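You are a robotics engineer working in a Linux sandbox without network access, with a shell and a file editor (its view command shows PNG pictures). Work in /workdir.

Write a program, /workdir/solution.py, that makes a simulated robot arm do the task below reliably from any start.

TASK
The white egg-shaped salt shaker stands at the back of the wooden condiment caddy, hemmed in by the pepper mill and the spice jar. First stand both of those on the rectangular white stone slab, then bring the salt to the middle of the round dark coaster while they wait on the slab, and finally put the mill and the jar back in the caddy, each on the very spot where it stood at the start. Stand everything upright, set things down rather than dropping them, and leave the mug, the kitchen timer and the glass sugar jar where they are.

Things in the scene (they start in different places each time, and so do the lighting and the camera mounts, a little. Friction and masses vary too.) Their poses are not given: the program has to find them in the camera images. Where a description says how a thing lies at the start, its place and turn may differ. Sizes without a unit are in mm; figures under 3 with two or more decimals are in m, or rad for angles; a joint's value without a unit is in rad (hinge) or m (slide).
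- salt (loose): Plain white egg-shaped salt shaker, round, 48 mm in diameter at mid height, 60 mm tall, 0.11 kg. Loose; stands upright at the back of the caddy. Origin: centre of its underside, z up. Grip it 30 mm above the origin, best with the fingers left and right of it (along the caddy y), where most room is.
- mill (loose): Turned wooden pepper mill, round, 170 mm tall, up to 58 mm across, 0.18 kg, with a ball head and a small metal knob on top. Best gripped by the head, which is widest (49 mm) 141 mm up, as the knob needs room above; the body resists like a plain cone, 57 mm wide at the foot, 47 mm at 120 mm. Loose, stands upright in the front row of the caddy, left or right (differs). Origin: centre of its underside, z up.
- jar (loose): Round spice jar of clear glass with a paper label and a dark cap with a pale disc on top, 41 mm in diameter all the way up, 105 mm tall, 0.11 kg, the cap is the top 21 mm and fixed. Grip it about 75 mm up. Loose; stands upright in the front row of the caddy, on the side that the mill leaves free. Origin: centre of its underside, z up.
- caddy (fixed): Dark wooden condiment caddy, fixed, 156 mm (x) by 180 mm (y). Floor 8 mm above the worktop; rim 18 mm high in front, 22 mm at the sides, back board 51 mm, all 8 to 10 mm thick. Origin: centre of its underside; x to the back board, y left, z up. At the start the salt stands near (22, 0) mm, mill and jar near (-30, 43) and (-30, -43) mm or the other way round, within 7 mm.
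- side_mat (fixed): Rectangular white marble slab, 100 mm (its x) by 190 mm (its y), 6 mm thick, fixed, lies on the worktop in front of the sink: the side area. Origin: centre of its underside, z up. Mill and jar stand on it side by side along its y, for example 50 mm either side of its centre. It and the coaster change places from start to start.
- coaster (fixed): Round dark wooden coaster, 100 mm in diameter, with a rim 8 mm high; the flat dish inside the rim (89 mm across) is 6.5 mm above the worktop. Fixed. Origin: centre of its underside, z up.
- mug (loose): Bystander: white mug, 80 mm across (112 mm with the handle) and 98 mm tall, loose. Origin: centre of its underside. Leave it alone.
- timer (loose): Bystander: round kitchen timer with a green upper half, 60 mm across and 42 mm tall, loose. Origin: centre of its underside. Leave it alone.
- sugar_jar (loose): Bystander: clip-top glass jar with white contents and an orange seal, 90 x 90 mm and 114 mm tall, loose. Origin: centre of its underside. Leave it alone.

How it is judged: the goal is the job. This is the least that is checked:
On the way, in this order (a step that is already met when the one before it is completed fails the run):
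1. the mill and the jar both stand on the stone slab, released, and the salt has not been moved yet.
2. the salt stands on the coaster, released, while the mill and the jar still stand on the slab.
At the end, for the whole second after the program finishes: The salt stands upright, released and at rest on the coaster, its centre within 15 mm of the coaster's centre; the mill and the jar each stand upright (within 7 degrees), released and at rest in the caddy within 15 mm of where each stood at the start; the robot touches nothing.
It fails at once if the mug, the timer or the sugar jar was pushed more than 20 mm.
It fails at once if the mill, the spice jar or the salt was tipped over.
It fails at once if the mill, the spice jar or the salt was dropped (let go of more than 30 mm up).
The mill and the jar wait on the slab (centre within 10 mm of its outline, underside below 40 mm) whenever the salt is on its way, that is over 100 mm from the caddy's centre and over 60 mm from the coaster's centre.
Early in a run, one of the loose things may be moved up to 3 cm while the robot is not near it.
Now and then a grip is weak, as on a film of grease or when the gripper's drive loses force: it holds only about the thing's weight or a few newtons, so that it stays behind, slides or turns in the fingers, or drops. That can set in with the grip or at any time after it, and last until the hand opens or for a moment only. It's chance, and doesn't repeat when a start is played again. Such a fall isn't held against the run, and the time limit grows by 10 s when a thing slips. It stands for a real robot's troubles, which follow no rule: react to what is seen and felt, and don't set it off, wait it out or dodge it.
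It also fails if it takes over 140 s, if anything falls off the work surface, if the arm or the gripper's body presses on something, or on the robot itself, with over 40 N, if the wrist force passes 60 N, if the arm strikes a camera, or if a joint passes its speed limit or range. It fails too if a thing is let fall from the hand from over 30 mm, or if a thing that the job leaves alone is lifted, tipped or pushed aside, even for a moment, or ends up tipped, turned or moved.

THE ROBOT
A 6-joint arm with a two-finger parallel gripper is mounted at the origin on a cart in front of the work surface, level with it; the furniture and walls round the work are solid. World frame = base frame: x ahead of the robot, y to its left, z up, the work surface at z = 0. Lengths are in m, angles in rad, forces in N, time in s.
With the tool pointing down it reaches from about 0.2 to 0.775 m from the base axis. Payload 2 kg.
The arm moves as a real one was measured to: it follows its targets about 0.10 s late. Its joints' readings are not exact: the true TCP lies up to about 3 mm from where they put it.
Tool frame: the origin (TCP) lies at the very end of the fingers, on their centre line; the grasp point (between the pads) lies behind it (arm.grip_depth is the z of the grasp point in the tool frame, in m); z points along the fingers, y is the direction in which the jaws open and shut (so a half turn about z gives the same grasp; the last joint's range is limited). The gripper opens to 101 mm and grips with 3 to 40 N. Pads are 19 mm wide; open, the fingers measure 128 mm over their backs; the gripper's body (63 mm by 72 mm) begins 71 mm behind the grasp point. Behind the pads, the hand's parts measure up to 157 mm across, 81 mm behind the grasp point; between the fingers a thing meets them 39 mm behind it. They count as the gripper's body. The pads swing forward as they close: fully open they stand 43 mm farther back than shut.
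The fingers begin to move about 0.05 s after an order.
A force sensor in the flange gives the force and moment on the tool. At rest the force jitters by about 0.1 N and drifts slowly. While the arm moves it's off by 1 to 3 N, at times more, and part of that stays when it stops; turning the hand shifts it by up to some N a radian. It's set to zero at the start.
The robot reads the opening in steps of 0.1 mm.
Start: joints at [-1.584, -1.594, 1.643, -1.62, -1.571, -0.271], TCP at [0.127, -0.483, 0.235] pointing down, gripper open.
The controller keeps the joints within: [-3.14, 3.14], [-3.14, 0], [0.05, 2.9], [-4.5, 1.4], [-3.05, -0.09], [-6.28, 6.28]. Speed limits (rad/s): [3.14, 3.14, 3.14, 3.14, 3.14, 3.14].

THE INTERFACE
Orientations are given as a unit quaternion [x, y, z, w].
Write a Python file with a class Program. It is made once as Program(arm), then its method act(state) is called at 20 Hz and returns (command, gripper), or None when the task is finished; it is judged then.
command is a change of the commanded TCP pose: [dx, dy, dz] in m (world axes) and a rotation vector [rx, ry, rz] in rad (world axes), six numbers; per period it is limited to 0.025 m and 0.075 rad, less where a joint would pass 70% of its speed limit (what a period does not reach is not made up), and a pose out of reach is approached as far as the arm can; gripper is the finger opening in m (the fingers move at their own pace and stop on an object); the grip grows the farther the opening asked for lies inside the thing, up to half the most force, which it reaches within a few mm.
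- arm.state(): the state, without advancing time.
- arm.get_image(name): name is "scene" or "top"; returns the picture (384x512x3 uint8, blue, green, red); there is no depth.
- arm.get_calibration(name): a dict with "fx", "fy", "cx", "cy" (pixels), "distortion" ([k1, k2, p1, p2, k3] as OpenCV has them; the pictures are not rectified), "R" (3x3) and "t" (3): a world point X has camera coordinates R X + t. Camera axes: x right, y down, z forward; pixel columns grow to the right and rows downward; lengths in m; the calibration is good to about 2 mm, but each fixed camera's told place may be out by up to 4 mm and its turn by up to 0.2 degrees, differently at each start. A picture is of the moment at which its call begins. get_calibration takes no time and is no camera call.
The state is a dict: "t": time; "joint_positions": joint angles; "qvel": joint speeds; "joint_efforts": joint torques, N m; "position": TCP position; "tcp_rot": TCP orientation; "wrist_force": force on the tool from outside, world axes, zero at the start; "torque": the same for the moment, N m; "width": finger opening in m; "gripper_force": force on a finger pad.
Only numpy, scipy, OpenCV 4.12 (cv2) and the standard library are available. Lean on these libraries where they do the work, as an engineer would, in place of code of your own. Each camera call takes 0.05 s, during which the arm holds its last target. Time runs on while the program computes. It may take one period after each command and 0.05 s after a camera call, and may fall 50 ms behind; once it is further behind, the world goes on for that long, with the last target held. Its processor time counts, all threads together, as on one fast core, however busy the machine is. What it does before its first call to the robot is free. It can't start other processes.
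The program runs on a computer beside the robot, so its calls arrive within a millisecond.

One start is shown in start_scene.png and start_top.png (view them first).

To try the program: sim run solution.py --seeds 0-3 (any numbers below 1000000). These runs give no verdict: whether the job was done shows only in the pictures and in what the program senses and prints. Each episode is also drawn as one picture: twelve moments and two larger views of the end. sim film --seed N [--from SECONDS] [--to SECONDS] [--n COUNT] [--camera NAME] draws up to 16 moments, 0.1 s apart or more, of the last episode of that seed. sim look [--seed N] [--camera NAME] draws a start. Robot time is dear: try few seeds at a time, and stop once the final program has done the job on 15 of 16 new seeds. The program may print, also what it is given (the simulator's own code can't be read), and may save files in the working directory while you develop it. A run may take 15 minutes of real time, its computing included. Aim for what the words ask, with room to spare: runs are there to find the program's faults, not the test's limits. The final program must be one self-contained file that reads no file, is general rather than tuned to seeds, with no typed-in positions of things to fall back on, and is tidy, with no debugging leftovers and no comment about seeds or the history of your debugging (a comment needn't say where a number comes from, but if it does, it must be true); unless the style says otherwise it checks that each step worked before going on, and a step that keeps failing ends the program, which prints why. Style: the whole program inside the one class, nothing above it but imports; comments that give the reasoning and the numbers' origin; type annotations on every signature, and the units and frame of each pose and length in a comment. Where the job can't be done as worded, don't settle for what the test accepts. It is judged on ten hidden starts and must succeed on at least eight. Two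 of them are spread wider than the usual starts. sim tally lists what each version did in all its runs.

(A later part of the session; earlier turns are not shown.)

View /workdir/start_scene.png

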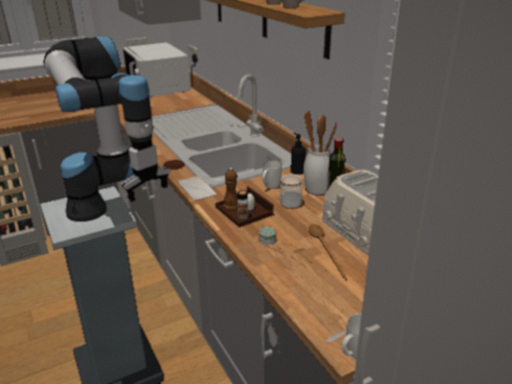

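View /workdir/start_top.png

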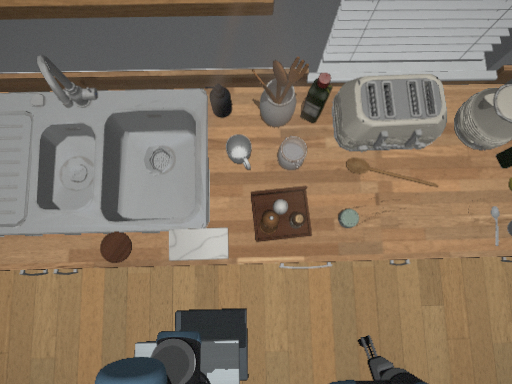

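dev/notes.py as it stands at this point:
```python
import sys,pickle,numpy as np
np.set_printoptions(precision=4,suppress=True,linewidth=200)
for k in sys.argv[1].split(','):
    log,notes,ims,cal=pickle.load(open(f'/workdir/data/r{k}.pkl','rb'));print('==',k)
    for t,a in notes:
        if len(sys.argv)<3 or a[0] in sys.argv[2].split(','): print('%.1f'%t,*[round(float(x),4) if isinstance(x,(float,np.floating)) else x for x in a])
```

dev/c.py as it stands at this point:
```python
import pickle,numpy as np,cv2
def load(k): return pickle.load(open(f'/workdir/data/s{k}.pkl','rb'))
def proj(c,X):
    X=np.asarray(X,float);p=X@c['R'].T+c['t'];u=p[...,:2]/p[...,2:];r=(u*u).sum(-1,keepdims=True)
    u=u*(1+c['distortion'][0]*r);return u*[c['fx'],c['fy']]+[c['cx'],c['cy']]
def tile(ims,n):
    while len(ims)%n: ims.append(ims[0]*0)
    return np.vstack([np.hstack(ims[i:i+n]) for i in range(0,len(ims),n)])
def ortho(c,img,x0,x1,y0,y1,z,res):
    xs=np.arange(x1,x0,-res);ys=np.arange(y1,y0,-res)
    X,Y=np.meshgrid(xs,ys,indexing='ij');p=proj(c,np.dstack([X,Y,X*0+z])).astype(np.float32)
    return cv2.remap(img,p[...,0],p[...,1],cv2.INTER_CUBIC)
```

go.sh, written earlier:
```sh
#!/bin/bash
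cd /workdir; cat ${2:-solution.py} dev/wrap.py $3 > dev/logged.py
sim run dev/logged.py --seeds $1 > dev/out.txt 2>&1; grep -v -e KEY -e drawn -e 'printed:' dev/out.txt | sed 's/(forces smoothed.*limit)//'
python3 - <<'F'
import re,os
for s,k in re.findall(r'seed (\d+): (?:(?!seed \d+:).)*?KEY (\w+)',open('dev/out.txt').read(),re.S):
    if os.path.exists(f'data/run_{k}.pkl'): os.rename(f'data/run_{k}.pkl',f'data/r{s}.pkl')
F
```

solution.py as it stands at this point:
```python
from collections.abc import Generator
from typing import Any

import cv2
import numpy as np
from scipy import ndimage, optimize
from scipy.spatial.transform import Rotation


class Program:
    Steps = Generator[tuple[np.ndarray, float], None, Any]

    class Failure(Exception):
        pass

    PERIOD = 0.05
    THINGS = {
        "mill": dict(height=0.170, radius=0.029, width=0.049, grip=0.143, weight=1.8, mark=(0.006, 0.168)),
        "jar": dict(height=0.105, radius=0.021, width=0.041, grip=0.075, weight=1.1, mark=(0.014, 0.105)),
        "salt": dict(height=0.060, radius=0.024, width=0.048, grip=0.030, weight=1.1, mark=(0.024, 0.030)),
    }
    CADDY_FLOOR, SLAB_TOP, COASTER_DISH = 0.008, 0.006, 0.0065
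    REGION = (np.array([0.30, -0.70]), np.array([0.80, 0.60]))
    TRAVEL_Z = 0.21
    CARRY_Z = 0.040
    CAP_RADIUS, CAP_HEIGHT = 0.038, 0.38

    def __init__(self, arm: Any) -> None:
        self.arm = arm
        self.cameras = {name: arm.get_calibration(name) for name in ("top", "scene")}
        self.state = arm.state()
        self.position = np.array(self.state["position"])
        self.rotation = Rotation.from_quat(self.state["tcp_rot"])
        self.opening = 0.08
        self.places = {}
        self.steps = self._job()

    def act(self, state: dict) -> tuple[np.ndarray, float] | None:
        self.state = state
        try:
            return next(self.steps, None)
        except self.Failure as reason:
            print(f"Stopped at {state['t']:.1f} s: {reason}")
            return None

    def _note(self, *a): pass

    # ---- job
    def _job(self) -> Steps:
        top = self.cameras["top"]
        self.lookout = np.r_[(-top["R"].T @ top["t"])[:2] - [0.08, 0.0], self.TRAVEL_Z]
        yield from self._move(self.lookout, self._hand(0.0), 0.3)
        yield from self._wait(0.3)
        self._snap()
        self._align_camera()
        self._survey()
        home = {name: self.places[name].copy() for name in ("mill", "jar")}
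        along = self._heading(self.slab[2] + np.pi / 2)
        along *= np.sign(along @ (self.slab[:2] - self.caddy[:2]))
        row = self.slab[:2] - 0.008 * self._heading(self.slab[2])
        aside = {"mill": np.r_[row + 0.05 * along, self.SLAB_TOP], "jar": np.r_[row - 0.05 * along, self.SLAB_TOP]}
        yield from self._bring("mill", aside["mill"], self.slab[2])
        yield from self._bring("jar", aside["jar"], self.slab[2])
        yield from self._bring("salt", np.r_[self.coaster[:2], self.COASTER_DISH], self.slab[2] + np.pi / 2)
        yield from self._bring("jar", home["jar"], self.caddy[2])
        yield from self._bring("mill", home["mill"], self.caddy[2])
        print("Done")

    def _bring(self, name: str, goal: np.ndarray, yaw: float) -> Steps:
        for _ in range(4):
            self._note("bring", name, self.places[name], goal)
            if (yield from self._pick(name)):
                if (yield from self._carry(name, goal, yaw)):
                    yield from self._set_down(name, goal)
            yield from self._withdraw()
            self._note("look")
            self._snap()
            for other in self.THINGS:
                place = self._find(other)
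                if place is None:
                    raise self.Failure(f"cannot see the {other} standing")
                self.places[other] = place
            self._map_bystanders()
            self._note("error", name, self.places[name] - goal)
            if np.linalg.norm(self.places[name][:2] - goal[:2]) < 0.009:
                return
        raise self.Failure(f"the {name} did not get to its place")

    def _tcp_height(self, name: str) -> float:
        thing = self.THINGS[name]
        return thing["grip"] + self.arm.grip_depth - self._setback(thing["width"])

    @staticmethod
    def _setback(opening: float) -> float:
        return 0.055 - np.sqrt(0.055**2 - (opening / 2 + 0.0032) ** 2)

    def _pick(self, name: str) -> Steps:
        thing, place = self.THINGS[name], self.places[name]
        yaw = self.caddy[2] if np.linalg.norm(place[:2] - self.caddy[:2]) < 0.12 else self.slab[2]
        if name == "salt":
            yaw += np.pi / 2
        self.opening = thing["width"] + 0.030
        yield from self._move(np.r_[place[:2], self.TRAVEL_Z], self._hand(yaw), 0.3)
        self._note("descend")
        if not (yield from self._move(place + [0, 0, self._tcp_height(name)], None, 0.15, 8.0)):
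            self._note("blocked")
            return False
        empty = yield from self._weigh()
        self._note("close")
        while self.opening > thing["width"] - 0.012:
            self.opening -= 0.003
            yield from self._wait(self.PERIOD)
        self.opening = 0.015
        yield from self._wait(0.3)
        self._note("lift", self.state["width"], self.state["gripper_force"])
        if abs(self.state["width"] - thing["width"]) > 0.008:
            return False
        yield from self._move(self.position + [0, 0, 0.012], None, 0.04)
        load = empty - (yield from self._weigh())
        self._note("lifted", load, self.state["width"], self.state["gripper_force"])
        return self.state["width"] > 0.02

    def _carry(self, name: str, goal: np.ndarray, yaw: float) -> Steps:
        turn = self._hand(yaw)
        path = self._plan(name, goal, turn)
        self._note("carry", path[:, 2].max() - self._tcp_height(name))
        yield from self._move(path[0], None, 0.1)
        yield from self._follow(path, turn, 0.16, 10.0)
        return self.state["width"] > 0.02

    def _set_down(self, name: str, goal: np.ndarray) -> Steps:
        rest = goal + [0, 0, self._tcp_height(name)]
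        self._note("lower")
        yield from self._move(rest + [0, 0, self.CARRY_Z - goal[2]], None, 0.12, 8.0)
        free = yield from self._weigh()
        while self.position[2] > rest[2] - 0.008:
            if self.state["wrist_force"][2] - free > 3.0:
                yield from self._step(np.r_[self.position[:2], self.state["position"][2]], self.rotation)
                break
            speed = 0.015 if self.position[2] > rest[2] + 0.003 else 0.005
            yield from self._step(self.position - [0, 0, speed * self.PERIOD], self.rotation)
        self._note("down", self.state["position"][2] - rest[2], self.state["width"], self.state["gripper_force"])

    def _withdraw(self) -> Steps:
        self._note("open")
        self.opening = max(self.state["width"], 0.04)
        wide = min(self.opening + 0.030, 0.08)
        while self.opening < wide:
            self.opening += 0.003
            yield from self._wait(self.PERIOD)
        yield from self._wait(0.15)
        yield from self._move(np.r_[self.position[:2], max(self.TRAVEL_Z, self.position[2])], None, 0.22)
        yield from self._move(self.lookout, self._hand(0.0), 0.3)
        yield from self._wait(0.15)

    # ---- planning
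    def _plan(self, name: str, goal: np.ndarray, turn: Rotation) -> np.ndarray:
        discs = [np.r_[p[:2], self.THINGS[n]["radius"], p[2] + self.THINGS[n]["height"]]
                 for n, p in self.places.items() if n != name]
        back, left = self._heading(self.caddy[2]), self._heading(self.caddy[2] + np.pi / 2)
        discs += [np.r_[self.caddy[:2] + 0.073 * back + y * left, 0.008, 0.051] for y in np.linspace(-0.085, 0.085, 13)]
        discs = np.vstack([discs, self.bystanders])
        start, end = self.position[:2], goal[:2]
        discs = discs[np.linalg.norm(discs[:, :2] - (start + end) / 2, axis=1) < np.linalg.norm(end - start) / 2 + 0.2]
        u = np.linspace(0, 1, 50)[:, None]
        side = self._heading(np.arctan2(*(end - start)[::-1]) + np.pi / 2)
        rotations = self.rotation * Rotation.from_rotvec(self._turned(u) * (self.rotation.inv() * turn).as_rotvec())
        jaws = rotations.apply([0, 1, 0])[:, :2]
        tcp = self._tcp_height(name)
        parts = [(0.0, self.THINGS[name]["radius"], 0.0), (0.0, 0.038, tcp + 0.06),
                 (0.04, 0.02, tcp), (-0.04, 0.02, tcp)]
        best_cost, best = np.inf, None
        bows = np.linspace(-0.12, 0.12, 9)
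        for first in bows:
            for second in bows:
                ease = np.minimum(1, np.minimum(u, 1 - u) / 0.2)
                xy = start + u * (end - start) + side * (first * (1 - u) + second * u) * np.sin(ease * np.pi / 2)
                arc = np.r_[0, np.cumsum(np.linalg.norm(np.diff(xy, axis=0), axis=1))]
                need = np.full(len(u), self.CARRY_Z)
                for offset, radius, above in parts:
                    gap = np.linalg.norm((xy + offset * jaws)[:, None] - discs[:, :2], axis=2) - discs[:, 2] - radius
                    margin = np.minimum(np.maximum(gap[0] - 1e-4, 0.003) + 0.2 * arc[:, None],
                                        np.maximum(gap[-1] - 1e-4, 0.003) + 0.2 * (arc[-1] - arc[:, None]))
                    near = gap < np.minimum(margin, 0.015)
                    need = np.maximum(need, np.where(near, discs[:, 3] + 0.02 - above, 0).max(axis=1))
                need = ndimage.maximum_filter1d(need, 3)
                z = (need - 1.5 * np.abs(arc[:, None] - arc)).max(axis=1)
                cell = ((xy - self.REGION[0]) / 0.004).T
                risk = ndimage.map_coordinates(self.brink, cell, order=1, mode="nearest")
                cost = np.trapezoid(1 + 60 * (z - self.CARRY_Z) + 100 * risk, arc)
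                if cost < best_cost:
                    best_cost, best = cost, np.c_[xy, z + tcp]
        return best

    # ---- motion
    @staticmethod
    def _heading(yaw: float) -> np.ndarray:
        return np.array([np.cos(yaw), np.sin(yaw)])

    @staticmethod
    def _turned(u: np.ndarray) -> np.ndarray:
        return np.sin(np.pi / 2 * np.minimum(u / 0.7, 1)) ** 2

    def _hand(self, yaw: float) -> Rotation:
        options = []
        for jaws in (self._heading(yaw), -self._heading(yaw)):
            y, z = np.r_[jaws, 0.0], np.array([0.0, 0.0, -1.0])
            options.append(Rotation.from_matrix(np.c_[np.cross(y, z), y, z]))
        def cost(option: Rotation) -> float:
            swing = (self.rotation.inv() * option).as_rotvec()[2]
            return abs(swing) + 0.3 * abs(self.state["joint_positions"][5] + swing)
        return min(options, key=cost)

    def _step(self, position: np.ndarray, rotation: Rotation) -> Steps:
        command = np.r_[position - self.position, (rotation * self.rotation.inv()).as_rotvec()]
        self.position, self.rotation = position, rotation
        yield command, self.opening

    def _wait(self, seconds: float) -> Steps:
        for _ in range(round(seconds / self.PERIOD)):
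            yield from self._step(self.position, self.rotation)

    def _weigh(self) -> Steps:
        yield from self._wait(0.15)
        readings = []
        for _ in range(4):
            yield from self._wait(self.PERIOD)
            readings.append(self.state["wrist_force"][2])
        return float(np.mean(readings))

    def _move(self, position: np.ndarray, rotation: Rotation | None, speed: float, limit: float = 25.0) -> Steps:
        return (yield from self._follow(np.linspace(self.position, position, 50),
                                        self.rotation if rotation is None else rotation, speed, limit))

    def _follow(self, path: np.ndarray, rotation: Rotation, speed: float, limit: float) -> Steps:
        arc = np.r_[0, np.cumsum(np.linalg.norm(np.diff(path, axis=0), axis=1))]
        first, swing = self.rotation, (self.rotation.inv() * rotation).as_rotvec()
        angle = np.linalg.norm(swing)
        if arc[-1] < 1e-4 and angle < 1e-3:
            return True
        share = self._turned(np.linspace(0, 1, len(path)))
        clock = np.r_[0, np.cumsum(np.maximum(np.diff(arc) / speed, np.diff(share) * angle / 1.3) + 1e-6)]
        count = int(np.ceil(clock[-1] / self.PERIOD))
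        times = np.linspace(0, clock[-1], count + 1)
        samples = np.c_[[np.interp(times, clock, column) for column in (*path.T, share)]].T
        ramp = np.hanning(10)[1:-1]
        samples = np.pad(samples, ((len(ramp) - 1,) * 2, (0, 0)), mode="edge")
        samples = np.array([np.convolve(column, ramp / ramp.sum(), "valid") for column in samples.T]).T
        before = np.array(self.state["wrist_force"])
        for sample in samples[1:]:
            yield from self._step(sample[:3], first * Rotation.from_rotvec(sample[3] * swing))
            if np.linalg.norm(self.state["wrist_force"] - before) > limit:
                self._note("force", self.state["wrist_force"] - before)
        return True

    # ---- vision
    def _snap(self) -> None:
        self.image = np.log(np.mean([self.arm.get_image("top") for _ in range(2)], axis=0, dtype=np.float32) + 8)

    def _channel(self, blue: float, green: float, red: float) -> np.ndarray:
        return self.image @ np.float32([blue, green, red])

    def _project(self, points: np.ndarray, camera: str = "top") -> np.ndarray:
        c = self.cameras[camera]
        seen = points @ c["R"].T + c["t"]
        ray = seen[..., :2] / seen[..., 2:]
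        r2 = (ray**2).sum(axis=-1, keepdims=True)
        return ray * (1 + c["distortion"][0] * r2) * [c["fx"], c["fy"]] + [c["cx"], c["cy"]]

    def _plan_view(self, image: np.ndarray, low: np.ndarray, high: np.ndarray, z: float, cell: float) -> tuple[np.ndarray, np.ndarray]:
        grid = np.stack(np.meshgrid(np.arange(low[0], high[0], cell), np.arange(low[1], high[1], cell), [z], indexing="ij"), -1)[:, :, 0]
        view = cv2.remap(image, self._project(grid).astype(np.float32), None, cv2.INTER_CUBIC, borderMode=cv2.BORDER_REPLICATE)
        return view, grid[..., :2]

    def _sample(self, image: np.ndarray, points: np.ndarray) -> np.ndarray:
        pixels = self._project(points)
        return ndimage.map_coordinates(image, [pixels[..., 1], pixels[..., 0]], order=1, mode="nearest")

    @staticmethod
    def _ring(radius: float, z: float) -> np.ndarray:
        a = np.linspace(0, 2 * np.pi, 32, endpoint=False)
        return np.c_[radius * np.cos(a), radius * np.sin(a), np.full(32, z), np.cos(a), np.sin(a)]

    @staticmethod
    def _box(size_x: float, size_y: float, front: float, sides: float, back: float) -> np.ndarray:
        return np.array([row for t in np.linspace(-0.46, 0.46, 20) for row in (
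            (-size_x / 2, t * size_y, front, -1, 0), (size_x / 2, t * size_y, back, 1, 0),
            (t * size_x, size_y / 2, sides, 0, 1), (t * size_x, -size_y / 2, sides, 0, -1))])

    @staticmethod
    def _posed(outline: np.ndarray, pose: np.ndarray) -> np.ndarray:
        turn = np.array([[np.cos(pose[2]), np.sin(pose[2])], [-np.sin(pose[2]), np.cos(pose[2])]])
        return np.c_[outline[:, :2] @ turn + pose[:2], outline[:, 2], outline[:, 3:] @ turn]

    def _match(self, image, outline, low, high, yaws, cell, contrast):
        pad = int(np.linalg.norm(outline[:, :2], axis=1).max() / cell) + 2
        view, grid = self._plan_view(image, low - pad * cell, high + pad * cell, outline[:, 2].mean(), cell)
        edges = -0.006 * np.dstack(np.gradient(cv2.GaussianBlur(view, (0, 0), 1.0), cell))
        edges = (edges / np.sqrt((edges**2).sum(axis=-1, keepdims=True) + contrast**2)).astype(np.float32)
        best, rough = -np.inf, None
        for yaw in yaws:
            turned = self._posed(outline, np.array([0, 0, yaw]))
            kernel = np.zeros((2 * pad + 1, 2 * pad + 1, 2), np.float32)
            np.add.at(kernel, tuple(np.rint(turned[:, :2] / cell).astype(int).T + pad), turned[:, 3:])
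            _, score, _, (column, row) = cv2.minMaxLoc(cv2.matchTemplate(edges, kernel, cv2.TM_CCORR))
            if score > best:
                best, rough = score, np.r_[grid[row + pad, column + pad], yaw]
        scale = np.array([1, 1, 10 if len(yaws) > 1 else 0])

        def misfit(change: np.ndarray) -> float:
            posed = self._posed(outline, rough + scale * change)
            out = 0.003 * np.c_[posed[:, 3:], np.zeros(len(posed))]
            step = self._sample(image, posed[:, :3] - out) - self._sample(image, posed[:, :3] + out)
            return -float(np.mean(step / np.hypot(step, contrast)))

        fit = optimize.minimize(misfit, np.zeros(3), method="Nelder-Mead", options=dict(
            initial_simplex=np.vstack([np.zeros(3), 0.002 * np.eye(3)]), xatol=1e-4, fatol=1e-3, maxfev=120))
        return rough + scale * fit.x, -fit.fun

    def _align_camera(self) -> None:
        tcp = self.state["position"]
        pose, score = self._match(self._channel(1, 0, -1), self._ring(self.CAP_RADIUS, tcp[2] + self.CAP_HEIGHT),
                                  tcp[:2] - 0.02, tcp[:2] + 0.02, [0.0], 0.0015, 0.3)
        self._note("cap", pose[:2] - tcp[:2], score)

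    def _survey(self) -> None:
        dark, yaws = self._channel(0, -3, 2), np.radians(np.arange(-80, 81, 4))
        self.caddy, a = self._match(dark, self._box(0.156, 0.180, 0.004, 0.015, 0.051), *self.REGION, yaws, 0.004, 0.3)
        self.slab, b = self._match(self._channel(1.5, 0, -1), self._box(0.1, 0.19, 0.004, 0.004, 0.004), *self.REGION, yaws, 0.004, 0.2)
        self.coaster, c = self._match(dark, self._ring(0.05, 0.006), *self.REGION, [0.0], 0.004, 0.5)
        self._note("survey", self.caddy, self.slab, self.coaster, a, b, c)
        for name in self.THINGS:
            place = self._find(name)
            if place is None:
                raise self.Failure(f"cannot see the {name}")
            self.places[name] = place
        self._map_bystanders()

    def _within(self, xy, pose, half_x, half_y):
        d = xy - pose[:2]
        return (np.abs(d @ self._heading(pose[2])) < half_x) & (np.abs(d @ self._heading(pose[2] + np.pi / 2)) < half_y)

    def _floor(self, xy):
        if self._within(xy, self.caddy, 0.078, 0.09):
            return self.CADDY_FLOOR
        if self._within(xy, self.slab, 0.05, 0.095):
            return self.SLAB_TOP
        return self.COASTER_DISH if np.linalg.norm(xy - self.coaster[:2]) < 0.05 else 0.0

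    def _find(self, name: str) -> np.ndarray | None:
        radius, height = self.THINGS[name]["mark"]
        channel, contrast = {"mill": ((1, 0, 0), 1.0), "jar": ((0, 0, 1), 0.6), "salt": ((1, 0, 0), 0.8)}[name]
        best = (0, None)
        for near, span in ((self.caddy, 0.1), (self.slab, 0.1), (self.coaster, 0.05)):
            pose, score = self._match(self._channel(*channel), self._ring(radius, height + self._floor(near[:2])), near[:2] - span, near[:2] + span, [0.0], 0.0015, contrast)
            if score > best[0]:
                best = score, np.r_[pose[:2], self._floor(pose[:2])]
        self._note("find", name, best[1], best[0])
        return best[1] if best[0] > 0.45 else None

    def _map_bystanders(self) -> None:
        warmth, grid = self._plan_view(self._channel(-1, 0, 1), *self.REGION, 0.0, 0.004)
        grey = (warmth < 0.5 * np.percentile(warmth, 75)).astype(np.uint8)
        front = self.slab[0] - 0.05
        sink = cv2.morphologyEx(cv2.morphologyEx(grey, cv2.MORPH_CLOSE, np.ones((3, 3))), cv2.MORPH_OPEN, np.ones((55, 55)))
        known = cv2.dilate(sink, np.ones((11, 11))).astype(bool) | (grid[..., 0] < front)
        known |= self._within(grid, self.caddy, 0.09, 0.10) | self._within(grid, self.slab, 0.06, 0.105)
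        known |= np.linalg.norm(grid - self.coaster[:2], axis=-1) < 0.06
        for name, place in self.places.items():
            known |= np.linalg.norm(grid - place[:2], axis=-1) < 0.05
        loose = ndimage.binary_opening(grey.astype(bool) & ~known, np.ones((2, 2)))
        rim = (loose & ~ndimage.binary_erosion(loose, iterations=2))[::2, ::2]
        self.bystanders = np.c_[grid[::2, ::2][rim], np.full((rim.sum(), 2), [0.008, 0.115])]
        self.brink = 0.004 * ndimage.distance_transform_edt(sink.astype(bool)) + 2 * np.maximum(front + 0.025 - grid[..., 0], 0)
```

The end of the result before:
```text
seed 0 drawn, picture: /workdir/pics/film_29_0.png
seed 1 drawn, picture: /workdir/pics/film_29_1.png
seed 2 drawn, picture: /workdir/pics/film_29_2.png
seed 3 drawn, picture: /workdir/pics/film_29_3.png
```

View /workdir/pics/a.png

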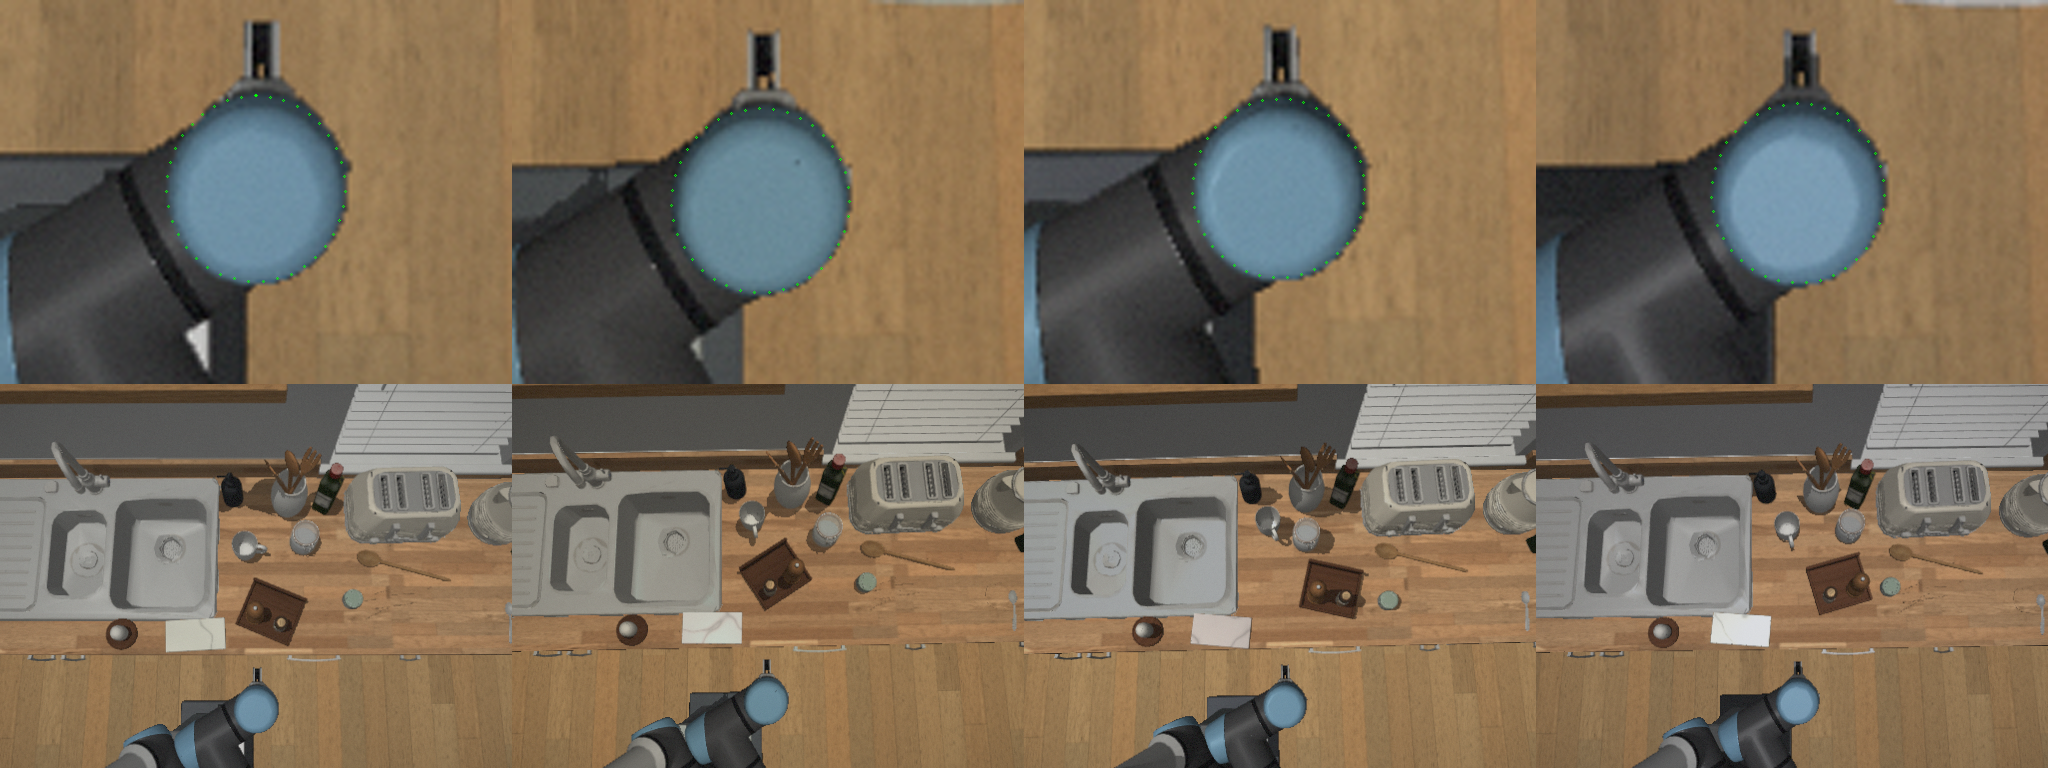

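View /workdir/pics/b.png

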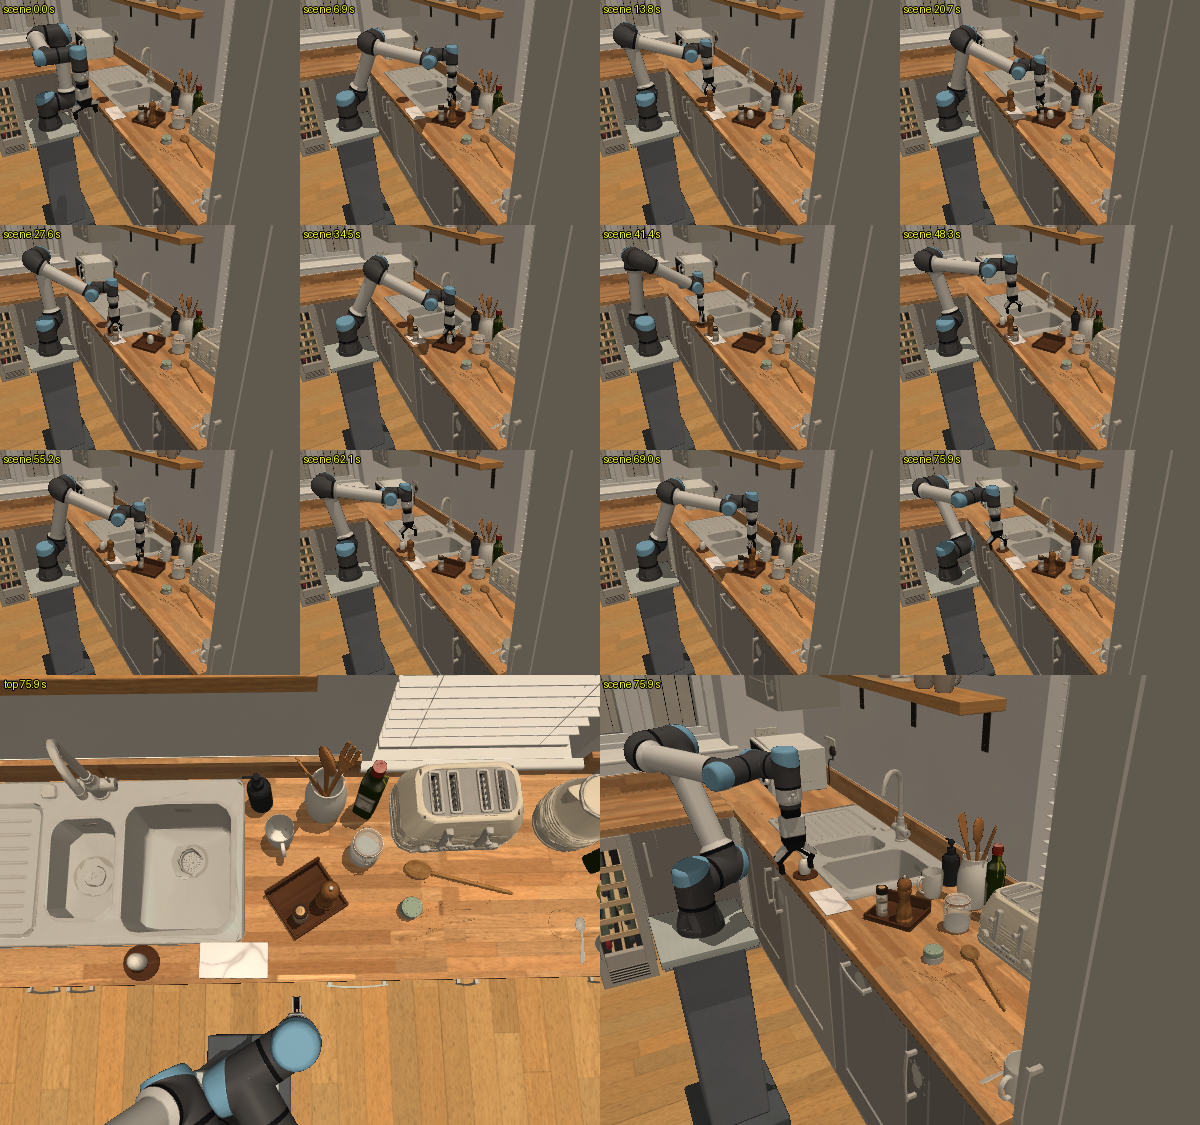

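```bash
cd /workdir; python3 - <<'E'
s=open('solution.py').read()
s=s.replace('''tcp[:2], score)
''','''tcp[:2], score)
        top = self.cameras["top"]
        self.cameras["top"] = dict(top, t=top["t"] + top["R"] @ np.r_[pose[:2] - tcp[:2], 0.0])
''')
open('solution.py','w').write(s)
E
dev/go.sh 4-11; python3 dev/notes.py 4,5,6,7,8,9,10,11 cap,lifted,down,error,force,blocked | awk '/==/{print; next}{printf "%s | ",$0} /error/{print ""}'
```

```text
seed 4: ran (76.85 s, 0.7 s of it while the program computed)
  peaks : {'wrist_N': 7.17, 'joint_speed': 0.48}
    Done
seed 5: ran (81.13 s, 0.62 s of it while the program computed)
  peaks : {'wrist_N': 6.27, 'joint_speed': 0.35}
    Done
seed 6: ran (83.46 s, 0.66 s of it while the program computed)
  peaks : {'wrist_N': 6.47, 'joint_speed': 0.53}
    Done
seed 7: ran (76.07 s, 0.72 s of it while the program computed)
  peaks : {'wrist_N': 6.94, 'joint_speed': 0.61}
    Done
seed 8: ran (85.04 s, 0.64 s of it while the program computed)
  peaks : {'wrist_N': 5.66, 'joint_speed': 0.35}
    Done
seed 9: stopped at 43.51 s: the force at the wrist passed 60 N (43.51 s, 0.53 s of it while the program computed)
  peaks : {'wrist_N': 60.52, 'joint_speed': 0.37}
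seed 10: ran (78.33 s, 0.63 s of it while the program computed)
  peaks : {'wrist_N': 7.96, 'joint_speed': 0.61}
    Done
seed 11: ran (80.92 s, 0.72 s of it while the program computed)
  peaks : {'wrist_N': 5.54, 'joint_speed': 0.34}
    Done
8 run
== 4
1.7 cap [-0.0016  0.0027] 0.8781 | 7.0 lifted 2.0418 0.0473 20.1195 | 13.1 down 0.0005 0.0473 20.3839 | 15.9 error mill [-0.0001  0.0003  0.    ] | 
21.1 lifted 1.5574 0.0402 19.0385 | 27.1 down 0.0002 0.0402 19.7051 | 30.0 error jar [-0.0009  0.0006  0.    ] | 
35.8 lifted 1.7977 0.0451 19.5541 | 43.3 down 0.0016 0.0451 20.1518 | 47.5 error salt [0.0024 0.0006 0.    ] | 
52.5 lifted 1.2466 0.0402 19.0358 | 58.4 down 0.0001 0.0402 19.4619 | 61.5 error jar [-0.0016  0.0008  0.    ] | 
66.4 lifted 1.7623 0.0473 20.1176 | 72.5 down 0.0004 0.0473 20.4162 | 75.3 error mill [-0.0018 -0.0011  0.    ] | 
== 5
1.7 cap [0.001  0.0015] 0.8726 | 6.7 lifted 2.8575 0.0473 20.0175 | 14.9 down 0.0004 0.0473 20.4632 | 18.5 error mill [ 0.0024 -0.0007  0.    ] | 
23.5 lifted 1.7421 0.0402 18.9935 | 29.7 down 0.0002 0.0402 19.5546 | 33.3 error jar [ 0.0003 -0.0015  0.    ] | 
39.4 lifted 1.2616 0.0458 19.7108 | 44.7 down 0.0017 0.0458 20.2592 | 48.6 error salt [ 0.0012 -0.0025  0.    ] | 
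54.2 lifted 0.7043 0.0402 18.9934 | 60.7 down 0.0001 0.0402 19.5319 | 63.6 error jar [-0.0014  0.0015  0.    ] | 
69.2 lifted 1.5894 0.0473 20.0304 | 76.9 down 0.0005 0.0473 20.4358 | 79.6 error mill [-0.0024  0.0001  0.    ] | 
== 6
1.6 cap [-0.0002 -0.0005] 0.8584 | 7.0 lifted 2.389 0.0477 20.0642 | 14.3 down 0.0004 0.0477 20.5926 | 18.0 error mill [0.0016 0.002  0.    ] | 
23.4 lifted 1.0929 0.0401 19.4203 | 30.7 down 0.0001 0.0402 19.9017 | 34.4 error jar [0.0014 0.0012 0.    ] | 
40.5 lifted 0.5749 0.0441 19.5723 | 46.0 down 0.0015 0.0441 20.3193 | 50.0 error salt [ 0.0004 -0.0004  0.    ] | 
55.8 lifted 3.2203 0.0402 19.0901 | 62.9 down 0.0002 0.0402 19.4997 | 66.3 error jar [ 0.0003 -0.0011  0.    ] | 
71.9 lifted 1.8019 0.0477 20.0751 | 79.0 down 0.0005 0.0477 20.2891 | 81.9 error mill [-0.0004 -0.0027  0.    ] | 
== 7
1.8 cap [0.0003 0.0009] 0.8688 | 7.1 lifted 2.734 0.0474 19.9538 | 12.8 down 0.0005 0.0474 20.4467 | 15.7 error mill [-0.0001  0.0009  0.    ] | 
21.0 lifted 1.6383 0.0402 19.3587 | 26.7 down 0.0002 0.0402 19.9256 | 29.6 error jar [ 0.0007 -0.0004  0.    ] | 
35.9 lifted 1.1746 0.0454 19.5739 | 42.9 down 0.0016 0.0454 19.9416 | 47.2 error salt [0.0006 0.0019 0.    ] | 
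52.1 lifted 1.6871 0.0402 19.082 | 57.7 down 0.0001 0.0402 19.4623 | 61.0 error jar [0.0001 0.0007 0.    ] | 
65.9 lifted 1.9896 0.0474 19.957 | 71.6 down 0.0004 0.0474 20.3815 | 74.5 error mill [ 0.0004 -0.0014  0.    ] | 
== 8
1.7 cap [0.0001 0.0001] 0.8599 | 7.0 lifted 3.2091 0.0476 20.1674 | 14.6 down 0.0003 0.0476 20.4183 | 18.2 error mill [0.0023 0.0022 0.    ] | 
23.6 lifted 1.7914 0.0402 19.0852 | 31.1 down 0.0002 0.0402 19.6905 | 34.7 error jar [0.0006 0.0004 0.    ] | 
41.1 lifted 1.574 0.0458 19.6211 | 47.0 down 0.0016 0.0458 20.2301 | 50.9 error salt [ 0.0017 -0.0014  0.    ] | 
56.6 lifted 1.3306 0.0402 19.0854 | 64.1 down 0.0002 0.0402 19.4993 | 67.5 error jar [-0.002  -0.0008  0.    ] | 
73.0 lifted 2.3279 0.0475 20.1625 | 80.6 down 0.0004 0.0475 20.473 | 83.5 error mill [-0.0022 -0.003   0.    ] | 
== 9
1.6 cap [0.0052 0.0035] 0.8754 | 6.9 lifted 3.4324 0.0474 20.1998 | 14.9 down 0.0006 0.0474 20.49 | 18.6 error mill [0.0025 0.0012 0.    ] | 
24.0 lifted 1.1332 0.0401 19.4972 | == 10
1.7 cap [0.0009 0.0009] 0.8484 | 7.0 lifted 1.2025 0.0474 20.0205 | 13.2 down 0.0005 0.0474 20.4449 | 16.1 error mill [0.0017 0.0012 0.    ] | 
21.4 lifted 1.5437 0.0402 19.0181 | 27.6 down 0.0002 0.0402 19.5683 | 30.6 error jar [ 0.0011 -0.0005  0.    ] | 
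36.8 lifted 0.8598 0.0456 19.6793 | 44.1 down 0.0016 0.0456 20.4895 | 48.4 error salt [0.003  0.0033 0.    ] | 
53.5 lifted 0.8962 0.0402 19.0232 | 59.6 down 0.0001 0.0402 19.6115 | 62.9 error jar [-0.0011  0.0003  0.    ] | 
67.8 lifted 1.9556 0.0474 20.0445 | 74.0 down 0.0004 0.0474 20.5431 | 76.8 error mill [-0.0011 -0.0001  0.    ] | 
== 11
1.7 cap [-0.0033  0.0006] 0.8795 | 6.8 lifted 1.9533 0.0468 19.9389 | 13.7 down 0.0004 0.0468 20.4076 | 17.3 error mill [ 0.0014 -0.0003  0.    ] | 
22.3 lifted 1.548 0.0402 19.089 | 29.2 down 0.0002 0.0402 19.66 | 32.9 error jar [-0.0008 -0.0018  0.    ] | 
39.0 lifted 1.0041 0.0456 19.614 | 44.2 down 0.0016 0.0456 20.3717 | 48.1 error salt [ 0.0012 -0.0034  0.    ] | 
53.8 lifted 1.7028 0.0402 19.0913 | 61.0 down 0.0002 0.0402 19.6237 | 64.0 error jar [-0.0026  0.0017  0.    ] | 
69.6 lifted 2.0113 0.0468 19.9438 | 76.7 down 0.0005 0.0468 20.4205 | 79.4 error mill [-0.0019 -0.0004  0.    ] |
```

```bash
cd /workdir; sim film --seed 9 --from 37.5 --to 43.5 --n 16 --camera scene; cp $(ls -t pics/*.png | head -1) pics/a.png; python3 -c "
import cv2;print(cv2.imread('pics/a.png').shape)"; cp $(grep 'seed 9 drawn' dev/out.txt | awk '{print $NF}') pics/b.png
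```

View /workdir/pics/a.png

View /workdir/pics/b.png

```text
picture: /workdir/pics/part_0_9.png
(900, 1200, 3)
```

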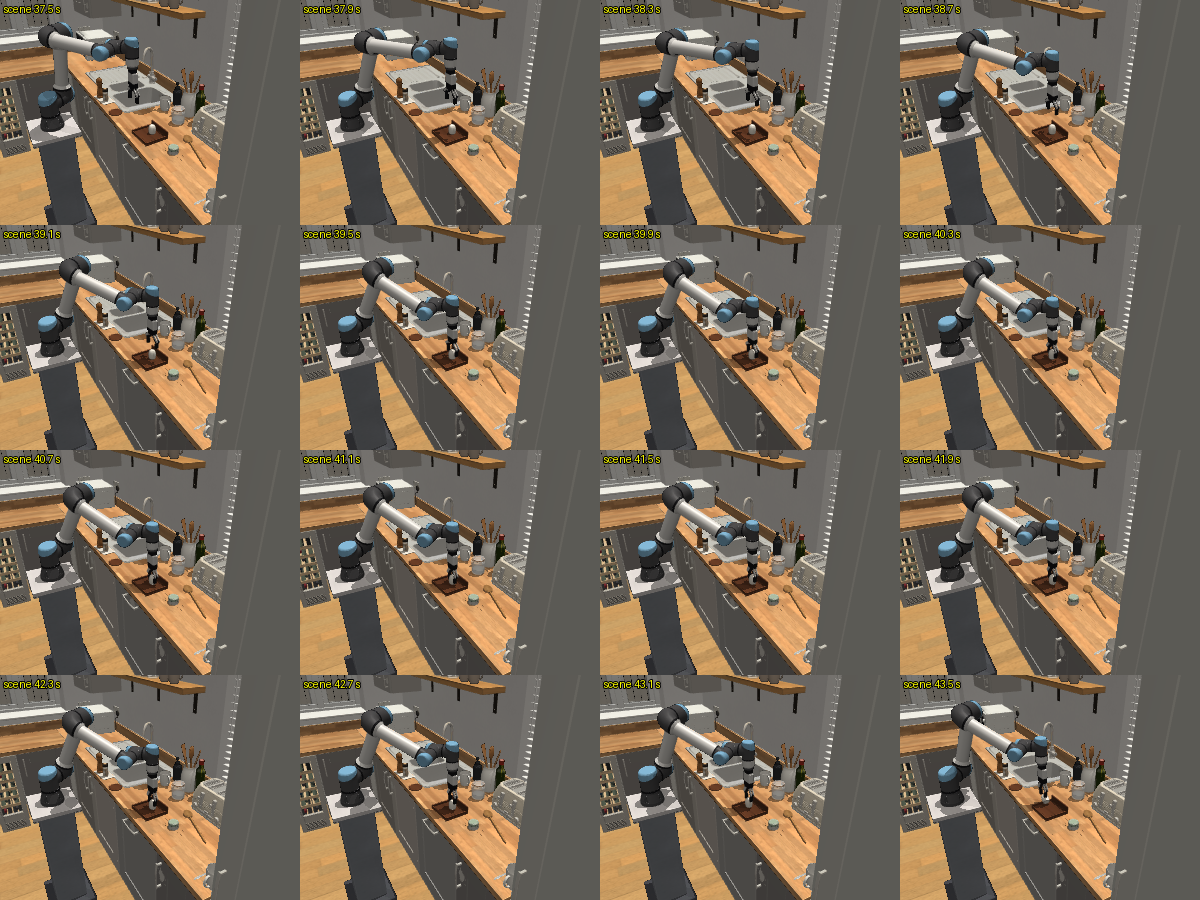

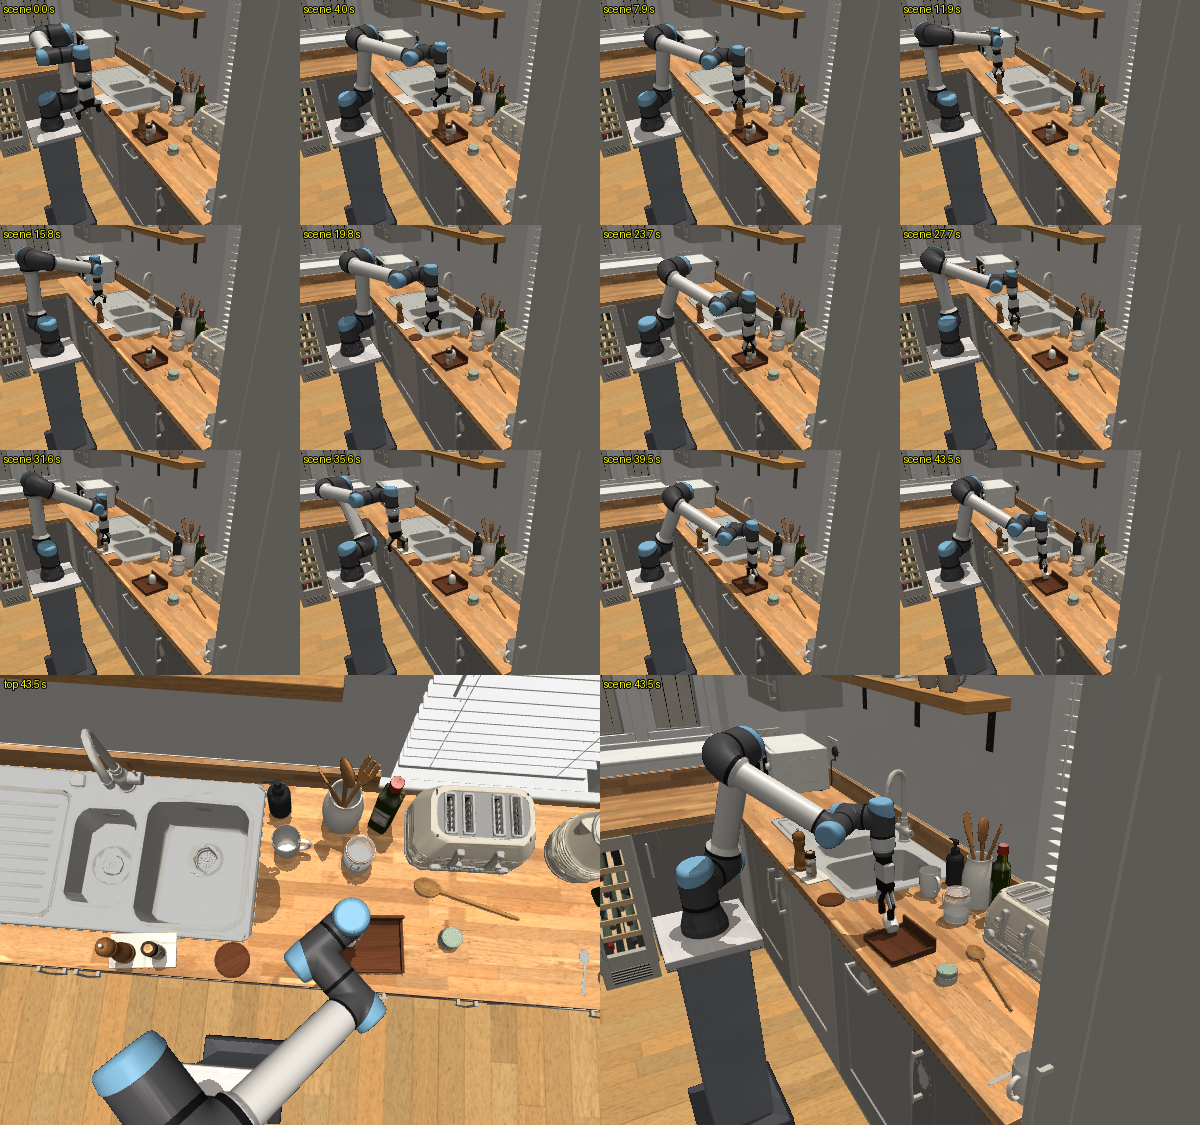

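```bash
cd /workdir/dev; cat > scan.py <<'E'
from c import *
import sys,itertools
np.set_printoptions(precision=1,suppress=True,linewidth=200)
for k in sys.argv[1].split(','):
    log,notes,ims,cal=pickle.load(open(f'../data/r{k}.pkl','rb'))
    out=[]
    for held,g in itertools.groupby(log,lambda l:l[0] in('lift','lifted','carry','lower')):
        if held:
            g=list(g);w=np.array([l[1]['width'] for l in g])*1000;f=np.array([l[1]['gripper_force'] for l in g]);F=np.array([l[1]['wrist_force'] for l in g])
            out.append('w%.1f/%.1f f%.0f dF%.1f'%(w[0],np.ptp(w),f.min(),np.linalg.norm(np.diff(F,axis=0),axis=1)[:-3].max()))
    tops=[i for i in ims if i[1]=='top'];a,b=tops[0][2].astype(float),tops[-1][2].astype(float)
    d=(np.abs(a-b).max(2)>25).astype(np.uint8)[100:235,200:420];d=cv2.morphologyEx(d,cv2.MORPH_OPEN,np.ones((3,3)))
    n,_,st,c=cv2.connectedComponentsWithStats(d)
    mv=[]
    for nm in('jar','salt'):
        P=[n_[2] for t,n_ in notes if n_[0]=='find' and n_[1]==nm]
        mv.append((P[1]-P[0])[:2]*1000)
    print(k,' | '.join(out),mv,[(int(s[4]),int(x[0]+200),int(x[1]+100)) for s,x in zip(st[1:],c[1:]) if s[4]>40])
E
python3 scan.py 0,1,2,3,4,5,6,7,8,9,10,11; cd ..; sim film --seed 9 --from 41.4 --to 43.5 --n 4 --camera scene; python3 - <<'E'
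import cv2,glob,os
f=max(glob.glob('pics/part*'),key=os.path.getmtime);a=cv2.imread(f);print(a.shape);cv2.imwrite('pics/a.png',cv2.resize(a,None,fx=1.6,fy=1.6,interpolation=cv2.INTER_CUBIC))
E
```

View /workdir/pics/a.png

```text
0 w47.4/0.1 f18 dF4.9 | w40.2/0.0 f19 dF2.7 | w44.4/0.0 f23 dF2.6 | w40.2/0.0 f18 dF2.5 | w47.4/0.1 f18 dF5.1 [array([0., 0.]), array([ 0.2, -0.2])] [(195, 272, 220)]
1 w47.4/0.0 f19 dF3.2 | w40.2/0.0 f19 dF2.3 | w45.7/0.0 f18 dF2.8 | w40.2/0.0 f18 dF2.7 | w47.5/0.1 f18 dF5.1 [array([-0.,  0.]), array([ 0.3, -0.1])] [(187, 259, 182)]
2 w47.8/0.1 f19 dF3.7 | w40.2/0.1 f19 dF2.2 | w45.1/0.0 f19 dF2.2 | w40.2/0.0 f18 dF3.4 | w47.8/0.1 f18 dF4.3 [array([-0.,  0.]), array([ 0.8, -0.1])] [(236, 310, 197)]
3 w47.3/0.0 f19 dF2.8 | w40.2/0.0 f19 dF1.9 | w45.7/0.1 f19 dF2.7 | w40.2/0.0 f18 dF2.9 | w47.5/0.2 f18 dF5.0 [array([-0., -0.]), array([ 0., -0.])] [(182, 300, 192)]
4 w47.4/0.1 f19 dF3.5 | w40.2/0.0 f19 dF2.6 | w45.2/0.1 f19 dF2.2 | w40.2/0.0 f18 dF3.0 | w47.4/0.1 f18 dF5.0 [array([0., 0.]), array([-0. , -0.1])] [(183, 301, 209)]
5 w47.4/0.1 f18 dF3.6 | w40.2/0.0 f18 dF2.5 | w45.8/0.0 f18 dF3.0 | w40.2/0.0 f18 dF2.6 | w47.4/0.1 f18 dF4.2 [array([-0.2, -0.1]), array([ 0.1, -0.1])] [(173, 260, 219)]
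6 w47.7/0.0 f19 dF3.4 | w40.2/0.1 f19 dF2.6 | w44.1/0.0 f20 dF2.9 | w40.2/0.0 f18 dF2.5 | w47.8/0.1 f18 dF3.8 [array([0., 0.]), array([-0.1,  0.2])] [(162, 263, 179)]
7 w47.4/0.0 f19 dF3.2 | w40.2/0.0 f19 dF2.2 | w45.4/0.0 f19 dF2.3 | w40.2/0.0 f18 dF2.7 | w47.5/0.1 f18 dF4.4 [array([-0.1,  0. ]), array([-0.1,  0. ])] [(178, 262, 181)]
8 w47.6/0.0 f19 dF3.5 | w40.2/0.0 f19 dF2.4 | w45.8/0.0 f19 dF2.4 | w40.2/0.0 f18 dF2.9 | w47.6/0.1 f19 dF3.4 [array([ 0.1, -0. ]), array([-2.1,  1.3])] [(156, 290, 194)]
9 w47.4/0.0 f19 dF3.7 | w40.1/0.0 f19 dF2.2 [array([0., 0.]), array([-2.2,  0.9])] [(79, 312, 231)]
10 w47.5/0.1 f19 dF3.4 | w40.2/0.0 f19 dF2.2 | w45.6/0.0 f19 dF2.4 | w40.2/0.0 f18 dF3.0 | w47.5/0.1 f18 dF5.1 [array([-0.1, -0. ]), array([-1.4,  1.8])] [(180, 296, 200)]
11 w46.9/0.1 f18 dF3.8 | w40.2/0.0 f19 dF2.2 | w45.6/0.0 f18 dF2.4 | w40.2/0.0 f19 dF2.4 | w46.9/0.1 f18 dF3.6 [array([-0.,  0.]), array([-0.1,  0.1])] [(196, 262, 226)]
picture: /workdir/pics/part_1_9.png
(900, 1200, 3)
```

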